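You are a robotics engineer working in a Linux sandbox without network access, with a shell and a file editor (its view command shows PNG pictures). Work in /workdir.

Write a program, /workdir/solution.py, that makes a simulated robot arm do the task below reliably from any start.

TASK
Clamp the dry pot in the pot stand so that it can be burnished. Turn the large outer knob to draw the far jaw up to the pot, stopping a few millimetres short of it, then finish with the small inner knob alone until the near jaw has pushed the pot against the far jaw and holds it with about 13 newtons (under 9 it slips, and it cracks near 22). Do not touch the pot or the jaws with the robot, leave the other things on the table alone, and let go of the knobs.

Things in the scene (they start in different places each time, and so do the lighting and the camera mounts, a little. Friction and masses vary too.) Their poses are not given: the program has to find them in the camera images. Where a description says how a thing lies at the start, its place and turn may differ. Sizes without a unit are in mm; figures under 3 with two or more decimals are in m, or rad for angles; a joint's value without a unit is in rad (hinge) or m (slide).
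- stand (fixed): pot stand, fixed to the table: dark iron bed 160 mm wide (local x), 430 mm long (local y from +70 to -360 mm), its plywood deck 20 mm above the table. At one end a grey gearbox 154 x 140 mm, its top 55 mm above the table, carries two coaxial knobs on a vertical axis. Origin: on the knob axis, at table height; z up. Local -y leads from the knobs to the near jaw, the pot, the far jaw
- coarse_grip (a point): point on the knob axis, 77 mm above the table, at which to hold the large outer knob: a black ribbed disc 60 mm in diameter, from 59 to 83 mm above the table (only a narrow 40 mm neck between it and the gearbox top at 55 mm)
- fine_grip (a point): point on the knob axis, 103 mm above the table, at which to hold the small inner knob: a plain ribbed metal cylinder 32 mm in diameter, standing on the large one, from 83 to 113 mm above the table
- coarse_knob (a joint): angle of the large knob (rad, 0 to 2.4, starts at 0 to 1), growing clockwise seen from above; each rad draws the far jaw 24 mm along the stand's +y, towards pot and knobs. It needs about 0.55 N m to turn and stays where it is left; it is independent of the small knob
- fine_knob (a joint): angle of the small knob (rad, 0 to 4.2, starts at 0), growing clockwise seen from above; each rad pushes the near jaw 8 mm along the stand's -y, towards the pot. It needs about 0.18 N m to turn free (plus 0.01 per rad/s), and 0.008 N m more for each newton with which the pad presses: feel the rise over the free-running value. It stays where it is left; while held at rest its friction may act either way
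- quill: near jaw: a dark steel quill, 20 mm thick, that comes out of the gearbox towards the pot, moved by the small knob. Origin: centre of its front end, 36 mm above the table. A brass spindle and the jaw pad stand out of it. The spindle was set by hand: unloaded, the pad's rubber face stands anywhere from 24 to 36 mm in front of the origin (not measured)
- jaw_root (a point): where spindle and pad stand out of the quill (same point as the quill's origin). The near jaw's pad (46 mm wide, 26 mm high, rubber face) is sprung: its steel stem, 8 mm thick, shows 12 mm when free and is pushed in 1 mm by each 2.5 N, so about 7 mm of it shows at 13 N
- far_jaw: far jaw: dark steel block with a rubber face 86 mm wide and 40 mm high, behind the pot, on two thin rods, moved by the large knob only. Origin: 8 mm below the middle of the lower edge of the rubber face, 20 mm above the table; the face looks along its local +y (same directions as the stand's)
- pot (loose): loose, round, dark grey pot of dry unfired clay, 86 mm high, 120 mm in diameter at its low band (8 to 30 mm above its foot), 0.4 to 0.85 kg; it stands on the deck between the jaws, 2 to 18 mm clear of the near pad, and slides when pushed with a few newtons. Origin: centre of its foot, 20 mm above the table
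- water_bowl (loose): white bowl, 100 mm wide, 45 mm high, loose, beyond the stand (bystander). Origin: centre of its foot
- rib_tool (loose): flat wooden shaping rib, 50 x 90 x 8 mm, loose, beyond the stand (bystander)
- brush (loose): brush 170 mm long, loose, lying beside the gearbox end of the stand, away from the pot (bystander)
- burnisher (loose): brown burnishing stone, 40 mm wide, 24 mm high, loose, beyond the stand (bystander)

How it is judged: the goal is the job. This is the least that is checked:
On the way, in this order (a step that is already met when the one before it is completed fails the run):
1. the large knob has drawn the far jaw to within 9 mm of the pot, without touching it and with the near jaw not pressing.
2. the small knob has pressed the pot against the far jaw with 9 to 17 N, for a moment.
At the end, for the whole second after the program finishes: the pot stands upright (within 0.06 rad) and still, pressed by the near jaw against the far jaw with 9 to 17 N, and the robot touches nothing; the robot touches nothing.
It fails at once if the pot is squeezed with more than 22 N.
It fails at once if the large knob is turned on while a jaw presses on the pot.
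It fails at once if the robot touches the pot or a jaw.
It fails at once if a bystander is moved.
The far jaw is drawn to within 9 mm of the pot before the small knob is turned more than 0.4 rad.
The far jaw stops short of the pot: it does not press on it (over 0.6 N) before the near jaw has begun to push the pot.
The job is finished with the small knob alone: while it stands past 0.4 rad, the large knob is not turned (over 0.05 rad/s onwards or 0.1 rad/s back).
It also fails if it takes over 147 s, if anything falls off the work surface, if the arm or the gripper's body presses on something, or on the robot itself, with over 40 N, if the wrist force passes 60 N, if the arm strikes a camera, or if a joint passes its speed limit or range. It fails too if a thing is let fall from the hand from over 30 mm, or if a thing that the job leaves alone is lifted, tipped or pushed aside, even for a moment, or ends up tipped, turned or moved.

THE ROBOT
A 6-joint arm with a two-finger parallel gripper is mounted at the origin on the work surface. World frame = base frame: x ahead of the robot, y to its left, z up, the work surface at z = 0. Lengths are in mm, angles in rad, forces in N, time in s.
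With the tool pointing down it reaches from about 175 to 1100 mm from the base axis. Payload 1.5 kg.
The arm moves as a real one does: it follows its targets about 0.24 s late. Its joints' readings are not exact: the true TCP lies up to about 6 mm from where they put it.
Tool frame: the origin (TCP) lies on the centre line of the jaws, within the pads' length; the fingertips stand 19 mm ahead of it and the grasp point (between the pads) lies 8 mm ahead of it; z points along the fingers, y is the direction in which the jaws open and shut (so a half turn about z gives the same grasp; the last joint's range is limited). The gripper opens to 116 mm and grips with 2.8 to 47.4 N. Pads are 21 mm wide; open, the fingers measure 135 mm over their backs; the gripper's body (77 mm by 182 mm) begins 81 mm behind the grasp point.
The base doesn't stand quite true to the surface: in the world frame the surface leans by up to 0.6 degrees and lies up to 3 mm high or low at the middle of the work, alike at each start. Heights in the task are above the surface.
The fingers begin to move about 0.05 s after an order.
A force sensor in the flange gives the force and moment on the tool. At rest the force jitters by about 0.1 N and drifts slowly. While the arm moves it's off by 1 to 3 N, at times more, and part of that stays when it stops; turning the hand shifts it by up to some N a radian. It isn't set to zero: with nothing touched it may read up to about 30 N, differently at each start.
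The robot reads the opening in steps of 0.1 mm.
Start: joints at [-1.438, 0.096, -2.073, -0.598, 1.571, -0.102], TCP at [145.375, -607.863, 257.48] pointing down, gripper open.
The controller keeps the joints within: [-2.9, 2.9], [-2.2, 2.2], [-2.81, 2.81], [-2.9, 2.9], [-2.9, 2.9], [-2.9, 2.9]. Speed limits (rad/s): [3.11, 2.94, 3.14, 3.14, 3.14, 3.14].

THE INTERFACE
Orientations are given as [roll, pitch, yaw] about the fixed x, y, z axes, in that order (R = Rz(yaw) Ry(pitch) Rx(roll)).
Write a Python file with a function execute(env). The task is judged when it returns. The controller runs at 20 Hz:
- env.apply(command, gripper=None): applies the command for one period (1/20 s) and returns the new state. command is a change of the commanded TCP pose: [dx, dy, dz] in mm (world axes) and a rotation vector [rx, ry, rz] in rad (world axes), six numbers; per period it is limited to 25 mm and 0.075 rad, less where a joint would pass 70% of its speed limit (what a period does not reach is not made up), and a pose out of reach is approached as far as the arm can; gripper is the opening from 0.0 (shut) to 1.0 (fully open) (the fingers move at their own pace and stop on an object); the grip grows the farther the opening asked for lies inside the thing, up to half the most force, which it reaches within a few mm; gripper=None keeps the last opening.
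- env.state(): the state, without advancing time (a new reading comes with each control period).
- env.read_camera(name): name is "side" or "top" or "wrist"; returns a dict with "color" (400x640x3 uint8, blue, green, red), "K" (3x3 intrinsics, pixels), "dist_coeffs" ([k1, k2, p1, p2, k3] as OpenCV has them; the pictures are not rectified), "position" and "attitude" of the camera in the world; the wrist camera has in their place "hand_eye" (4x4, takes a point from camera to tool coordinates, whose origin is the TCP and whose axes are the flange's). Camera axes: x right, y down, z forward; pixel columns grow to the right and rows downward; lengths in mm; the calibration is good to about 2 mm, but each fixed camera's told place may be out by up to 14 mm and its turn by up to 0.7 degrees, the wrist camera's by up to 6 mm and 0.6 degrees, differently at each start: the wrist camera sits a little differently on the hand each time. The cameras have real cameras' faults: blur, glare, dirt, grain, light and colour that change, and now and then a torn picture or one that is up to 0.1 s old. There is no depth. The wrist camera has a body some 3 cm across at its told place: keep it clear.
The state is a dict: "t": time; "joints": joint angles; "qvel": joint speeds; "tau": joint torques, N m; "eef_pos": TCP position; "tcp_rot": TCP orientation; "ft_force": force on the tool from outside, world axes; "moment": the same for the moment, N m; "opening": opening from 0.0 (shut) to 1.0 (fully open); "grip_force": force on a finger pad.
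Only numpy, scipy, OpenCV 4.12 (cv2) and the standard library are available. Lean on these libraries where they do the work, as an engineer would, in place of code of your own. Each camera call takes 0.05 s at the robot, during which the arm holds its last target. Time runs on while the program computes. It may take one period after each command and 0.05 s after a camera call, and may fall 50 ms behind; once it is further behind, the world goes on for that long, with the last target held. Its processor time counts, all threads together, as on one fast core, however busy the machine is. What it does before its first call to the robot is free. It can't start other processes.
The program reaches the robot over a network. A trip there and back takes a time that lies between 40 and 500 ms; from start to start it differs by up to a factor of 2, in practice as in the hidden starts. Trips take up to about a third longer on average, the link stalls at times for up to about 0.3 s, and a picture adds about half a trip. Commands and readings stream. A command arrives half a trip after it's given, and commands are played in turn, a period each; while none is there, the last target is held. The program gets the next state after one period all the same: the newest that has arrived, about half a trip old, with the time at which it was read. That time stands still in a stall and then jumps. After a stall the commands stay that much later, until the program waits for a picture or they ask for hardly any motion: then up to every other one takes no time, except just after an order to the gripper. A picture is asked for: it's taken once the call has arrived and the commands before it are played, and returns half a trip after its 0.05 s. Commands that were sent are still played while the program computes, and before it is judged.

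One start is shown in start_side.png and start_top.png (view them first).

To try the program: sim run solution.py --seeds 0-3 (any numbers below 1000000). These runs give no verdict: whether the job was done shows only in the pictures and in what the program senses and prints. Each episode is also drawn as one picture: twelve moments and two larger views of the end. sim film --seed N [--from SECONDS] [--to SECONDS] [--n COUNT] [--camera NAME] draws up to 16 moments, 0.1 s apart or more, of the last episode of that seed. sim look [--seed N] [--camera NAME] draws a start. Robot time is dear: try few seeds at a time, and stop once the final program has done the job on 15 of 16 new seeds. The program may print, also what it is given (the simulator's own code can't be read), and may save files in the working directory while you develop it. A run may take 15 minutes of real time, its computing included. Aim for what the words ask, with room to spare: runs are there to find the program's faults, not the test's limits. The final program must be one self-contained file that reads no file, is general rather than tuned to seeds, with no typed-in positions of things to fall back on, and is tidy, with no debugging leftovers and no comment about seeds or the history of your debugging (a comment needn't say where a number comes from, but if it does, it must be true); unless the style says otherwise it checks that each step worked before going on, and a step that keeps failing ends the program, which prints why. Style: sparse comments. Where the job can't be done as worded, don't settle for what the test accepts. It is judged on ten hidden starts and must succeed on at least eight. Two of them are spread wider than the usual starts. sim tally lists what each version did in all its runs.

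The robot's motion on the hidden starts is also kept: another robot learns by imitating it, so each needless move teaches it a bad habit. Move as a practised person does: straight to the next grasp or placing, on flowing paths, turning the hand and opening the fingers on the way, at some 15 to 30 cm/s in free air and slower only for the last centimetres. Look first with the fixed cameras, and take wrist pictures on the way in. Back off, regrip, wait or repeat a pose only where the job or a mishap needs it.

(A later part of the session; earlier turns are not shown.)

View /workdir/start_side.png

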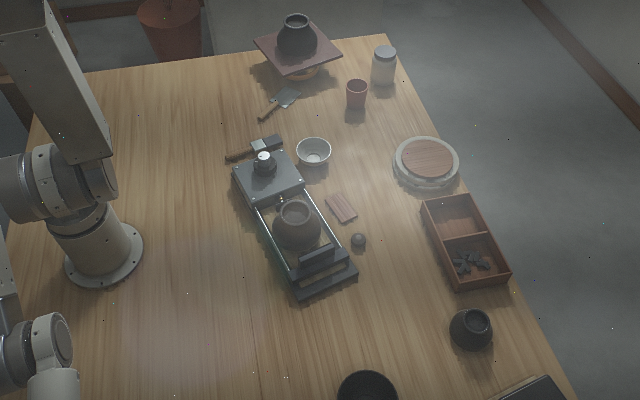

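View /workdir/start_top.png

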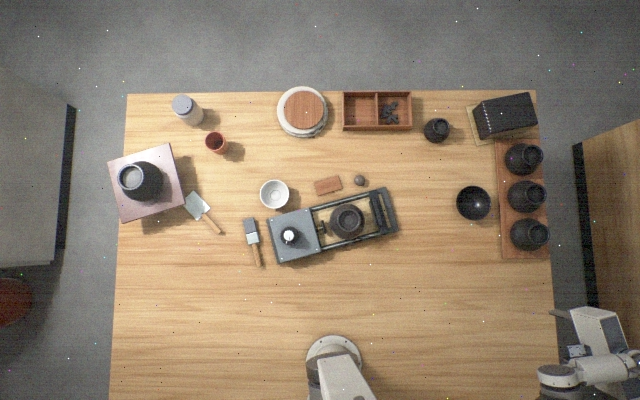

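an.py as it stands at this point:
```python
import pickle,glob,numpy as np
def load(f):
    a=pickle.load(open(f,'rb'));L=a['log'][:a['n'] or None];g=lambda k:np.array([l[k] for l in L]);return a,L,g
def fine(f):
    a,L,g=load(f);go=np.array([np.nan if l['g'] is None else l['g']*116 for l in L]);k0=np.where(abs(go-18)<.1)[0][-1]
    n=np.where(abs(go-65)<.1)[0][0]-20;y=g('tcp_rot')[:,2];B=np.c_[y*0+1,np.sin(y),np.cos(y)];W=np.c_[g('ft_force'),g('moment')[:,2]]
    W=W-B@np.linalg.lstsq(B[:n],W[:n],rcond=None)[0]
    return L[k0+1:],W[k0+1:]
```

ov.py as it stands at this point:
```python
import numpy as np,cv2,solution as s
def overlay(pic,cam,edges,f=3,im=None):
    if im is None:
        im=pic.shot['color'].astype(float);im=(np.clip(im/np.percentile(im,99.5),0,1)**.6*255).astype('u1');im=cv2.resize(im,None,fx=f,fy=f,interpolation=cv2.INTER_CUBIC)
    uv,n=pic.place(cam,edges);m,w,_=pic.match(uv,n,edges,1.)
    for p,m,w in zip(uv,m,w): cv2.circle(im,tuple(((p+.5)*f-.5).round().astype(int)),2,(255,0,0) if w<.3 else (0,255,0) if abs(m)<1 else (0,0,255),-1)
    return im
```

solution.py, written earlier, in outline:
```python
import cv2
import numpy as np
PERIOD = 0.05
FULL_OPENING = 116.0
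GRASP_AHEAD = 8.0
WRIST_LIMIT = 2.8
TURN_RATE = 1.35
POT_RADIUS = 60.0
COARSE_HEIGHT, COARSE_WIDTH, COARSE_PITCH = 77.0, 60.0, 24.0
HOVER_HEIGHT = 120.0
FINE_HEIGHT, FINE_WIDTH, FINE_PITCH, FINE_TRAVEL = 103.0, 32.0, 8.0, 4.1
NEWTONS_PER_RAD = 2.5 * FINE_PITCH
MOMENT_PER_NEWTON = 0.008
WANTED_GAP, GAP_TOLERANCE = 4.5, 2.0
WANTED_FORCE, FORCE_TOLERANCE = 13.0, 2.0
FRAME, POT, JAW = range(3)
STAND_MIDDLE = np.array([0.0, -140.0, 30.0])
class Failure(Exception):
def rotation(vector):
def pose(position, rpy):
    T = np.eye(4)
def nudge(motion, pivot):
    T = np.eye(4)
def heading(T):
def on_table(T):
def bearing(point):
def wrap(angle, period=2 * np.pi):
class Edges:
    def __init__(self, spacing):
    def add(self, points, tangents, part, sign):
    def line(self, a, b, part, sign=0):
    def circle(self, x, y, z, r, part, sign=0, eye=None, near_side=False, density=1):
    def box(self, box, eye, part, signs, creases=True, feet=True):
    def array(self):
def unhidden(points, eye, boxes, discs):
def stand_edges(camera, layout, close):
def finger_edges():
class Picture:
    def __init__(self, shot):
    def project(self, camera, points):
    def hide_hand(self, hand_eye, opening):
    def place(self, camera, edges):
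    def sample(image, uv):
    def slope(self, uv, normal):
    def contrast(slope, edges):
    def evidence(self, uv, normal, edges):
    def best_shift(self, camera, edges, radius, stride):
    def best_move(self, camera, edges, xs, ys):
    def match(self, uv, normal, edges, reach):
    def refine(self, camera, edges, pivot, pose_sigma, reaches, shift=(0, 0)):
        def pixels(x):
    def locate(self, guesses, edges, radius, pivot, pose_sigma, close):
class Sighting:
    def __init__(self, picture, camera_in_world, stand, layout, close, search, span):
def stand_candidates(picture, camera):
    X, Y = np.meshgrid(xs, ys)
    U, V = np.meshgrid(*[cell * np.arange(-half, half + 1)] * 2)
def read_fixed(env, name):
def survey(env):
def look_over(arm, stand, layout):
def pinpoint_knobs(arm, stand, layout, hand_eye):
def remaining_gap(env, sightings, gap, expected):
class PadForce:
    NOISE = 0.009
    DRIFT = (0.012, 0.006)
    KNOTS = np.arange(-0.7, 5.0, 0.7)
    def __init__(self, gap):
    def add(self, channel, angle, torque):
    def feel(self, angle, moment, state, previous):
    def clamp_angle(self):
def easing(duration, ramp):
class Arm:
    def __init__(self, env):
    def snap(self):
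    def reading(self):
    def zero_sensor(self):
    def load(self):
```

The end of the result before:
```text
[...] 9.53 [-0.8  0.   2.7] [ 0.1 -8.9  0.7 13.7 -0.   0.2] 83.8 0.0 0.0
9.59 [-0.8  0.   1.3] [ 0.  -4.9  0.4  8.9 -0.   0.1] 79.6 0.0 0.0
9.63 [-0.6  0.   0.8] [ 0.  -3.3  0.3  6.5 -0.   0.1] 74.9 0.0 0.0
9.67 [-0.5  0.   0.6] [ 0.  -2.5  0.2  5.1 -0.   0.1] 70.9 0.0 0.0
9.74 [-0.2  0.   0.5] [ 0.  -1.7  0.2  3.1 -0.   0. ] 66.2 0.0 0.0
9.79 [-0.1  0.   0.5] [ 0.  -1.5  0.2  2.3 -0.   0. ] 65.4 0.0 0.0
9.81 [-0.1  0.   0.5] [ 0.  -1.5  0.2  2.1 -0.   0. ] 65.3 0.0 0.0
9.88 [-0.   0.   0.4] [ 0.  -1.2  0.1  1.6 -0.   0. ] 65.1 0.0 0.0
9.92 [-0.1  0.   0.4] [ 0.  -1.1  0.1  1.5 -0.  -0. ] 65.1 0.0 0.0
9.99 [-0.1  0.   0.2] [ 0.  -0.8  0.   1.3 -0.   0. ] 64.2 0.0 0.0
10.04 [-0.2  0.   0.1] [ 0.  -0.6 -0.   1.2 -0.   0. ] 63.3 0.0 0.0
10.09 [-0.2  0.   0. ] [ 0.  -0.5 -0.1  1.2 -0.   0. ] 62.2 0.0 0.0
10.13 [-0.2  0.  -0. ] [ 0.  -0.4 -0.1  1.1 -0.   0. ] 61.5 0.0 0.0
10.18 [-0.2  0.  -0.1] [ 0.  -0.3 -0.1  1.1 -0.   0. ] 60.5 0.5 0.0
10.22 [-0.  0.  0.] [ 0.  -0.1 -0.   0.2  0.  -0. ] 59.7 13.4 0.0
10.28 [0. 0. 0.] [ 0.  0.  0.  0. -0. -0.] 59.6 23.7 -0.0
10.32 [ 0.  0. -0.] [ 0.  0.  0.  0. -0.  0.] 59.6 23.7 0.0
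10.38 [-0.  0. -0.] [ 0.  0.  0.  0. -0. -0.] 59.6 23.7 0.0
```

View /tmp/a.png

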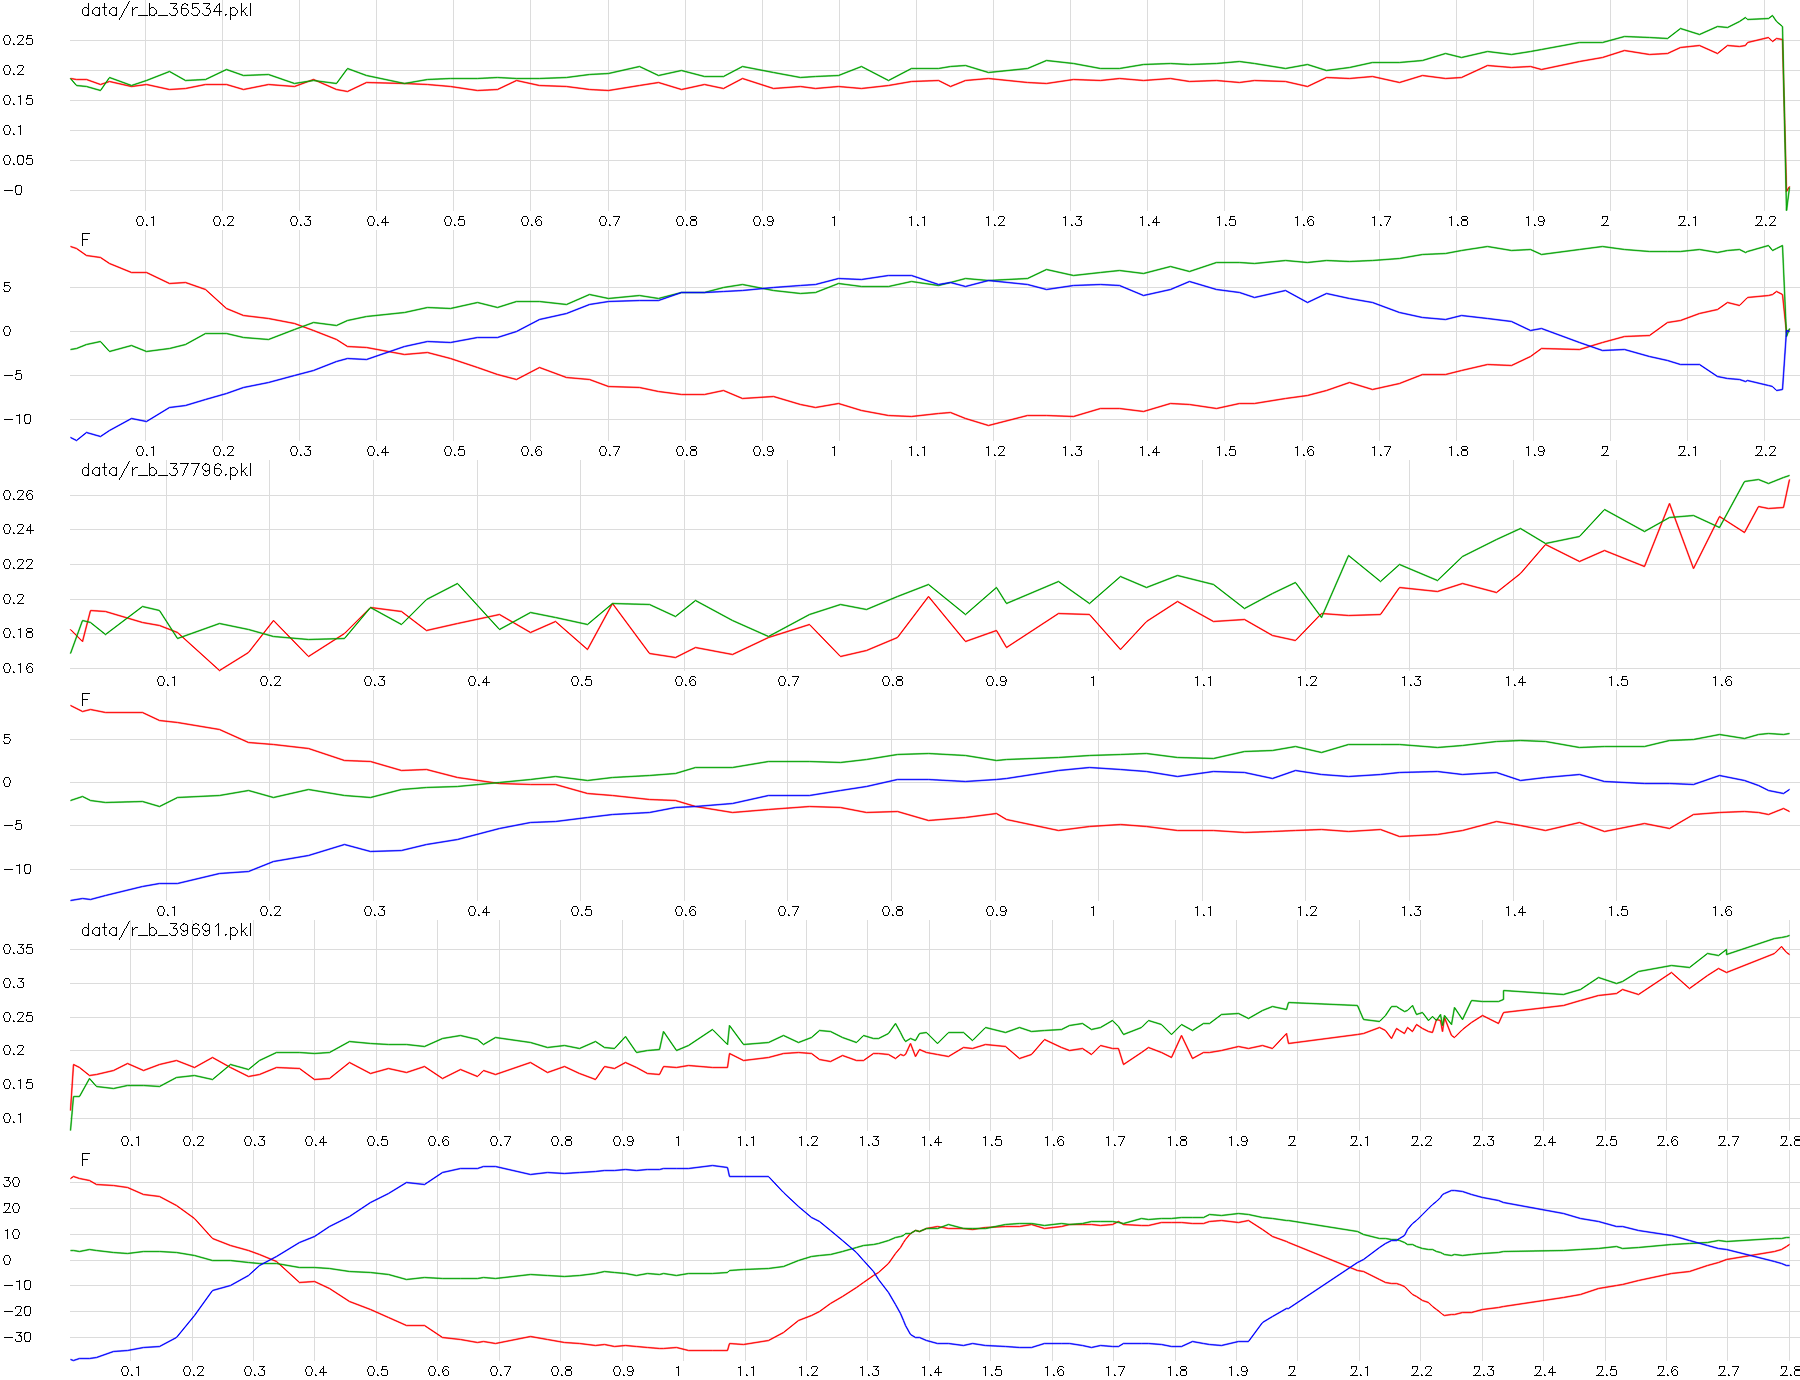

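```bash
cd /workdir; python3 - <<'E'
from an import *
np.set_printoptions(precision=2,suppress=True,linewidth=200)
for f in sorted(glob.glob('data/r_b_*')+glob.glob('data/p2*')):
    a=pickle.load(open(f,'rb'));L=a['log'];g=lambda k:np.array([l[k] for l in L]);gf=g('grip_force');t=g('t');v=g('qvel')[:,5];acc=np.r_[0,np.diff(v)/np.maximum(np.diff(t),.01)]
    n=np.argmax(gf>1)-10;y=g('tcp_rot')[:,2];B=np.c_[y*0+1,np.sin(y),np.cos(y)];W=np.c_[g('ft_force'),g('moment')];W=W-B@np.linalg.lstsq(B[:n],W[:n],rcond=None)[0]
    free=(gf<1)&(np.arange(len(t))>n+20);print(f,'free resid',W[free].mean(0)*[1,1,1,1e3,1e3,1e3],W[free].std(0)*[1,1,1,1e3,1e3,1e3])
    m=(gf>20)&(v>.1);d=g('tau')[:,5]-.487-.177*v-.013*acc-W[:,5];Fx,Fy=W[:,0],W[:,1];Ft=np.c_[Fx*np.cos(y)+Fy*np.sin(y),-Fx*np.sin(y)+Fy*np.cos(y)]
    for nm,A in [('F',W[:,:2]),('M',W[:,3:5]),('Ft',Ft),('F,Ft',np.c_[W[:,:2],Ft]),('F,Mz',np.c_[W[:,:2],W[:,5]])]:
        A=np.c_[A,y*0+1][m];c=np.linalg.lstsq(A,d[m],rcond=None)[0];print('   ',nm,c*1000,((d[m]-A@c).std()*1000).round(1))
    k=(gf>20)&(v>.1)&(g('opening')>.4);print('    coarse Mz',W[k,5][::3]*1000)
E
cat > off3.py <<'E'
import pickle,glob,time,solution
from solution import *
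from ov import overlay
np.set_printoptions(precision=2,suppress=True,linewidth=200);cv2.setNumThreads(1)
class A:
    def __init__(s,c): s.c=c;s.state=c['s']
    def snap(s): return Picture(s.c),pose(s.state['eef_pos'],s.state['tcp_rot'])
ims=[]
for f in sorted(glob.glob('data/r_b*')):
    P=pickle.load(open(f,'rb'))['pics']
    class E:
        def read_camera(s,n): return P[n=='side']
    S=survey(E());rough=on_table(np.mean([s.stand for s in S.values()],0));s,H=look_over(A(P[2]),rough,S['side'].layout)
    for i in (5,6):
        T=pinpoint_knobs(A(P[i]),s.stand,s.layout,H);p,tool=A(P[i]).snap();p.hide_hand(H,84);cam=np.linalg.inv(T)@tool@H;e=stand_edges(cam,s.layout,True);e=e[(e[:,6]==0)&(e[:,2]>50)]
        ims.append(overlay(p,cam,e)[200:1100,500:1450]);print(grip_point(T,95))
cv2.imwrite('/tmp/a.png',np.vstack([np.hstack(ims[2:4]),np.hstack(ims[4:6])]))
E
python3 off3.py
```

View /tmp/a.png

```text
data/p2_459_93.pkl free resid [-0.09  0.27 -0.08 -1.51 -0.52 -1.39] [ 0.45  0.59  0.39 21.15  9.71  7.11]
    F [-1.34  0.68  3.93] 12.1
    M [7.61 6.1  5.67] 11.7
    Ft [-0.87  0.6   8.39] 12.7
    F,Ft [-2.68  2.13  1.1   0.34 -3.03] 11.6
    F,Mz [ -1.72  -0.33  34.87 -12.14] 10.9
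    coarse Mz [553.02 550.71 556.07 554.97 558.44 551.83 553.   542.31 551.35 551.63 546.71 558.49]
data/p2_565_44.pkl free resid [ 0.28  0.38 -0.01  8.47 -4.67  2.14] [ 0.53  0.54  0.48 16.11  8.61  6.03]
    F [-1.85 -0.08  8.12] 10.6
    M [1.29 8.28 9.49] 10.5
    Ft [-1.79  0.26  8.24] 9.9
    F,Ft [-0.75 -0.36 -1.31 -0.11  6.53] 9.7
    F,Mz [-1.21  1.43 37.6   0.68] 9.9
    coarse Mz [555.49 548.22 557.42 555.09 555.55 561.81 555.5  564.87 566.23 573.25 574.63 570.54 567.44 584.63 580.94 567.5  570.01 565.73]
data/r_b_36534.pkl free resid [-0.05  0.23 -0.05  5.81 -2.94  1.48] [ 0.49  0.56  0.53 37.55 20.52  6.55]
    F [-0.54  1.36 15.53] 12.5
    M [ 6.62  2.19 14.89] 12.6
    Ft [-0.52  1.44 15.4 ] 11.9
    F,Ft [ 1.96 -3.82 -3.63  3.61 15.64] 11.2
    F,Mz [-0.25  2.45 49.62 -3.14] 10.2
    coarse Mz [561.08 554.48 553.43 561.64 565.26 563.34 567.92 561.79 552.2  549.25 542.42 543.17]
data/r_b_37796.pkl free resid [ 0.05  0.18  0.16 -5.29 -4.01 -1.66] [ 0.61  0.54  0.65 15.86 17.53  9.5 ]
    F [-2.58 -2.38 17.08] 13.0
    M [-12.95  14.94  17.12] 12.2
    Ft [ 2.55  2.72 18.83] 12.4
    F,Ft [-2.91  1.18  4.08 -0.17 19.24] 12.4
    F,Mz [-1.6  -0.23 42.23  2.14] 11.4
    coarse Mz [552.01 571.8  555.6  556.28 560.64 558.61 547.59 554.3  533.65]
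data/r_b_39691.pkl free resid [ 0.27  0.18 -0.09 11.42 -3.52 -5.52] [ 0.55  0.55  0.63 15.56 21.82  9.03]
    F [-1.03  2.13 13.47] 15.4
    M [14.6   6.08  6.26] 14.2
    Ft [-0.17  1.12 21.01] 13.5
    F,Ft [-0.76  0.93  0.35  0.79 18.25] 12.8
    F,Mz [-1.18  2.51 42.96 -0.34] 14.5
    coarse Mz [542.54 540.58 555.16 537.07 549.97 566.82 551.66 540.59 543.47]
[465.15  33.1  105.68]
[465.01  32.37 106.16]
[538.05  63.26 105.72]
[538.07  62.46 106.03]
[556.28 218.66 104.63]
[556.08 219.27 105.85]
```

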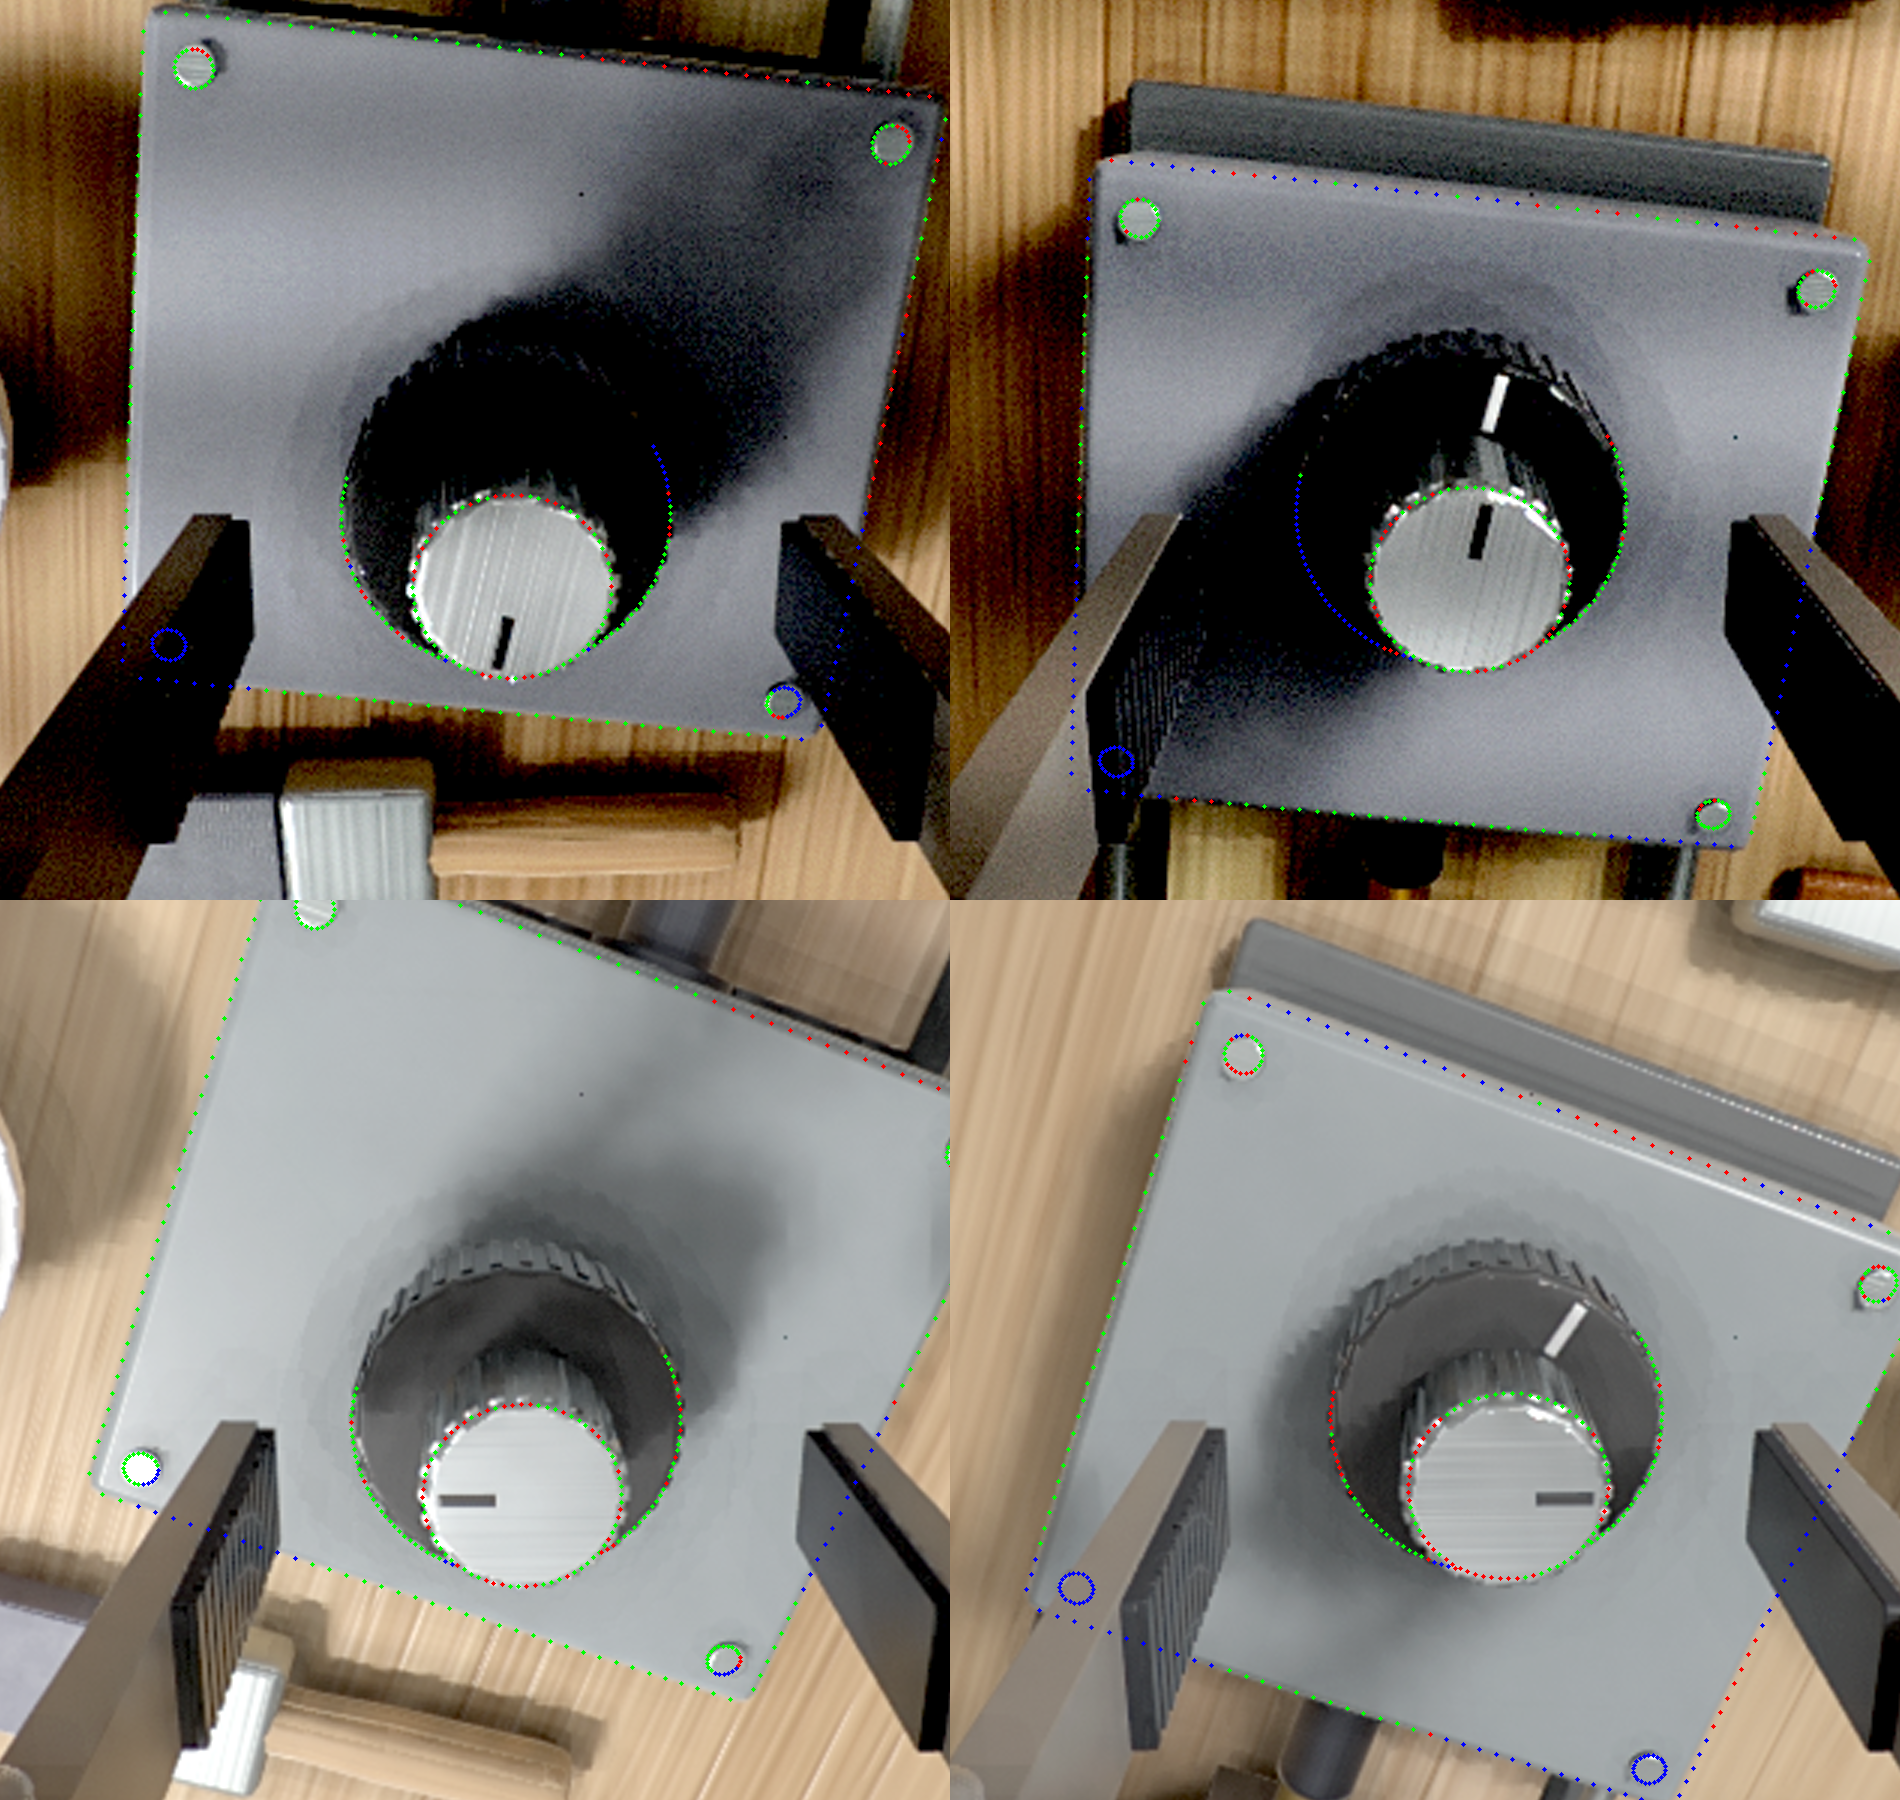

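```bash
cd /workdir; cat > cal2.py <<'E'
import pickle,glob,time,solution,os
from solution import *
from ov import overlay
np.set_printoptions(precision=2,suppress=True,linewidth=200);cv2.setNumThreads(1)
class A:
    def __init__(s,c): s.c=c;s.state=c['s']
    def snap(s): return Picture(s.c),pose(s.state['eef_pos'],s.state['tcp_rot'])
D=dict(gx=76.3,gy0=54.3,gy1=-84.3,gz=54.3,fx=77,fy0=55,fy1=-85,kn=15,kf=15.4,kc=30,kb=30,sx=66.1,sy0=44.6,sy1=-73.8,sz=57.6,sr=3.6,bx=0,by=0)
def model(eye,d):
    m=Edges(3.0);m.box((d['gx'],d['gy1'],d['gy0'],14,d['gz']),eye,FRAME,(0,0,0,0),creases=False,feet=False)
    f=Edges(3.0);f.box((d['fx'],d['fy1'],d['fy0'],14,-1),eye,FRAME,(None,None,-1,None),creases=False);f=f.array();f=f[f[:,2]>0]
    m.circle(0,0,113,15,FRAME,-1,eye,True,density=2);m.rows[-1][:,:2]*=d['kn']/15
    m.circle(0,0,113,15,FRAME,0,eye,False,density=2);m.rows[-1][:,:2]*=d['kf']/15
    m.circle(0,0,83,30,FRAME,1,eye,density=2);m.rows[-1][:,:2]*=d['kc']/30
    m.circle(0,0,59,30,FRAME,1,eye,True,density=1);m.rows[-1][:,:2]*=d['kb']/30
    for x in(-1,1):
        for y in('sy0','sy1'):m.circle(0,0,d['sz'],3.6,FRAME,density=3.1);m.rows[-1][:,:2]=m.rows[-1][:,:2]*d['sr']/3.6+[x*d['sx'],d[y]]
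    e=np.vstack([m.array(),f]);return e,unhidden(e[:,:3],eye,[],[(0,0,z,r) for z,r in((83,29),(93,15),(103,15),(113,15))])
G=[]
for f in sorted(glob.glob('data/r_[b-z]*')+glob.glob('data/p[12]*')):
    a=pickle.load(open(f,'rb'))
    if 'pics' in a:
        P=a['pics'];hs=[p for p in P[3:] if p['name']=='wrist' and abs(p['s']['opening']*116-84)<1]
        if '_b_' in f: hs=hs[1:]
    else: P=[a['top'][0],a['side'][0],a['wrist'][2 if 'p1' in f else 1]];hs=[a['wrist'][i] for i in((4,5) if 'p1' in f else (2,))]
    class E:
        def read_camera(s,n): return P[n=='side']
    S=survey(E());rough=on_table(np.mean([s.stand for s in S.values()],0));s,H=look_over(A(P[2]),rough,S['side'].layout)
    for h in hs:h['s']['qvel']*=0
    G.append((f,hs,H,s,pinpoint_knobs(A(hs[0]),s.stand,s.layout,H)))
pickle.dump(G,open('/tmp/G.pkl','wb'))
names=list(D);nd=len(names);x=list(D.values());sig=[1.5]*nd;sig[names.index('fx')]=.01;items=[]
def block(s):
    i=len(x);x.extend([0]*len(s));sig.extend(s);return list(range(i,i+len(s)))
for f,hs,H,s,S in G:
    iS=block([5]*3+[.005,.005,.01]);iH=block([.1]*3+[.003]*3)
    for h in hs:
        p,T=A(h).snap();p.hide_hand(H,h['s']['opening']*116);items.append((p,T,H,S,list(range(nd))+iS+iH+block([.15]*3)+block([.3])))
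x=np.array(x,float);x0=x.copy();sig=np.array(sig)
def ev(it,v,eye=None):
    p,T,H,S,_=it;d=dict(zip(names,v));v=v[nd:];cam=np.linalg.inv(S@nudge(v[:6],np.array([0,0,80.])))@T@pose(v[12:15]+[d['bx'],d['by'],0],[0,0,0])@nudge(v[6:12],np.array([0,0,0.]))@H
    return (cam,*model(cam[:3,3] if eye is None else eye,d))
for reach in(3,3,2,2,1.5,1.5,1.5,1,1,1):
    M=np.diag(sig**-2);b=(x0-x)/sig**2
    for it in items:
        p,idx=it[0],it[4];v=x[idx];cam,e,m=ev(it,v);uv,n=p.place(cam,e[m]);off,w,pol=p.match(uv,n,e[m],reach);J=np.zeros((len(uv),len(v)))
        for k in range(len(v)-1):
            h=max(sig[idx[k]]*.02,.01 if k<nd else 0);vv=v.copy();vv[k]+=h;c2,e2,_=ev(it,vv,cam[:3,3])
            if len(e2)==len(e):J[:,k]=((p.project(c2,e2[m,:3])-uv)*n).sum(1)/h
        J[:,-1]=-pol;r=off+pol*v[-1];w=w/(1+(r/reach)**2)**2;M[np.ix_(idx,idx)]+=J.T@(J*w[:,None]);b[idx]+=J.T@(w*r)
    x+=np.linalg.solve(M,b)
print(', '.join('%s=%.2f'%kv for kv in zip(names,x)));print(np.sqrt(np.diag(np.linalg.inv(M)))[:nd])
d=dict(zip(names,x));rng=np.random.default_rng(0);pivot=np.array([0,0,77.]);ims=[]
for it in items:
    p,T,H,S,idx=it;v=x[idx];S2=S@nudge(v[nd:nd+6],np.array([0,0,80.]));ref=grip_point(S2,85);H=pose([d['bx'],d['by'],0],[0,0,0])@H;o=[]
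    for k in range(8):
        g=np.linalg.inv(S2@nudge(rng.normal(size=6)*[2.5,2.5,1.5,.004,.004,.004],pivot))@T@H;e,m=model(g[:3,3],d)
        cam,sup=p.locate([nudge([0,0,z,0,0,0],pivot)@g for z in(-3,-1,1,3)],e[m],12,pivot,[4]*3+[.005]*3,True);o.append([*(grip_point(T@H@np.linalg.inv(cam),85)-ref),sup])
    print(np.mean(o,0),np.std(o,0),v[nd+9:nd+12]*1000,v[nd+12:],S2[:2,2]*1000);cam,e,m=ev(it,v);ims.append(overlay(p,cam,e[m])[200:1100,500:1450])
cv2.imwrite('/tmp/a.png',np.vstack([np.hstack(ims[8:10]),np.hstack(ims[10:12])]))
E
OMP_NUM_THREADS=1 python3 cal2.py
```

View /tmp/a.png

```text
gx=77.35, gy0=55.22, gy1=-85.23, gz=53.55, fx=77.00, fy0=55.12, fy1=-85.00, kn=14.73, kf=16.20, kc=30.38, kb=29.69, sx=66.33, sy0=44.54, sy1=-74.05, sz=59.12, sr=3.76, bx=0.45, by=-0.01
[0.37 0.29 0.42 0.32 0.01 0.3  1.5  0.08 0.12 0.14 0.18 0.32 0.22 0.37 0.29 0.04 0.4  0.1 ]
[-0.13  0.47  0.42  0.69] [0.04 0.03 0.18 0.02] [-3.13  0.86 -0.27] [-0.06  0.01 -0.03 -0.1 ] [-1.81 -0.63]
[-0.39 -0.15  0.16  0.65] [0.03 0.07 0.02 0.01] [-3.13  0.86 -0.27] [ 0.01  0.06  0.03 -0.16] [-1.81 -0.63]
[0.4  0.39 0.87 0.65] [0.09 0.08 0.07 0.01] [-2.52  2.17  0.13] [-0.08  0.13  0.01 -0.04] [3.14 3.17]
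[-0.49 -0.47 -0.22  0.78] [0.08 0.06 0.06 0.01] [-2.52  2.17  0.13] [ 0.13  0.08 -0.02 -0.26] [3.14 3.17]
[ 0.01 -0.03 -0.02  0.7 ] [0.08 0.1  0.05 0.01] [0.72 0.02 0.04] [ 0.    0.   -0.   -0.22] [-2.44  8.91]
[ 0.12  0.07 -0.01  0.77] [0.09 0.08 0.11 0.04] [ 2.16 -0.86  0.11] [-0. -0. -0.  0.] [2.86 5.42]
[-0.12 -0.13  0.17  0.77] [0.07 0.09 0.1  0.01] [-0.43 -0.24  0.05] [-0.05 -0.05  0.05  0.21] [1.04 9.17]
[ 0.1   0.09 -0.15  0.78] [0.07 0.11 0.16 0.01] [-0.43 -0.24  0.05] [-0.05 -0.05 -0.05  0.06] [1.04 9.17]
[-0.13  0.18  0.83  0.67] [0.14 0.75 1.22 0.05] [-1.94  8.49 -0.08] [ 0.17 -0.03  0.01 -0.27] [-5.96 -1.37]
[ 0.08 -1.03 -0.56  0.72] [0.13 0.04 0.08 0.02] [-1.94  8.49 -0.08] [ 0.17 -0.03 -0.02 -0.12] [-5.96 -1.37]
[ 0.1  -0.45  0.1   0.72] [0.11 0.06 0.04 0.01] [-1.29 -1.52  0.07] [-0.12 -0.06  0.01  0.11] [1.32 3.82]
[-0.06  0.4   0.09  0.75] [0.09 0.04 0.03 0.01] [-1.29 -1.52  0.07] [-0.12 -0.06 -0.01  0.1 ] [1.32 3.82]
```

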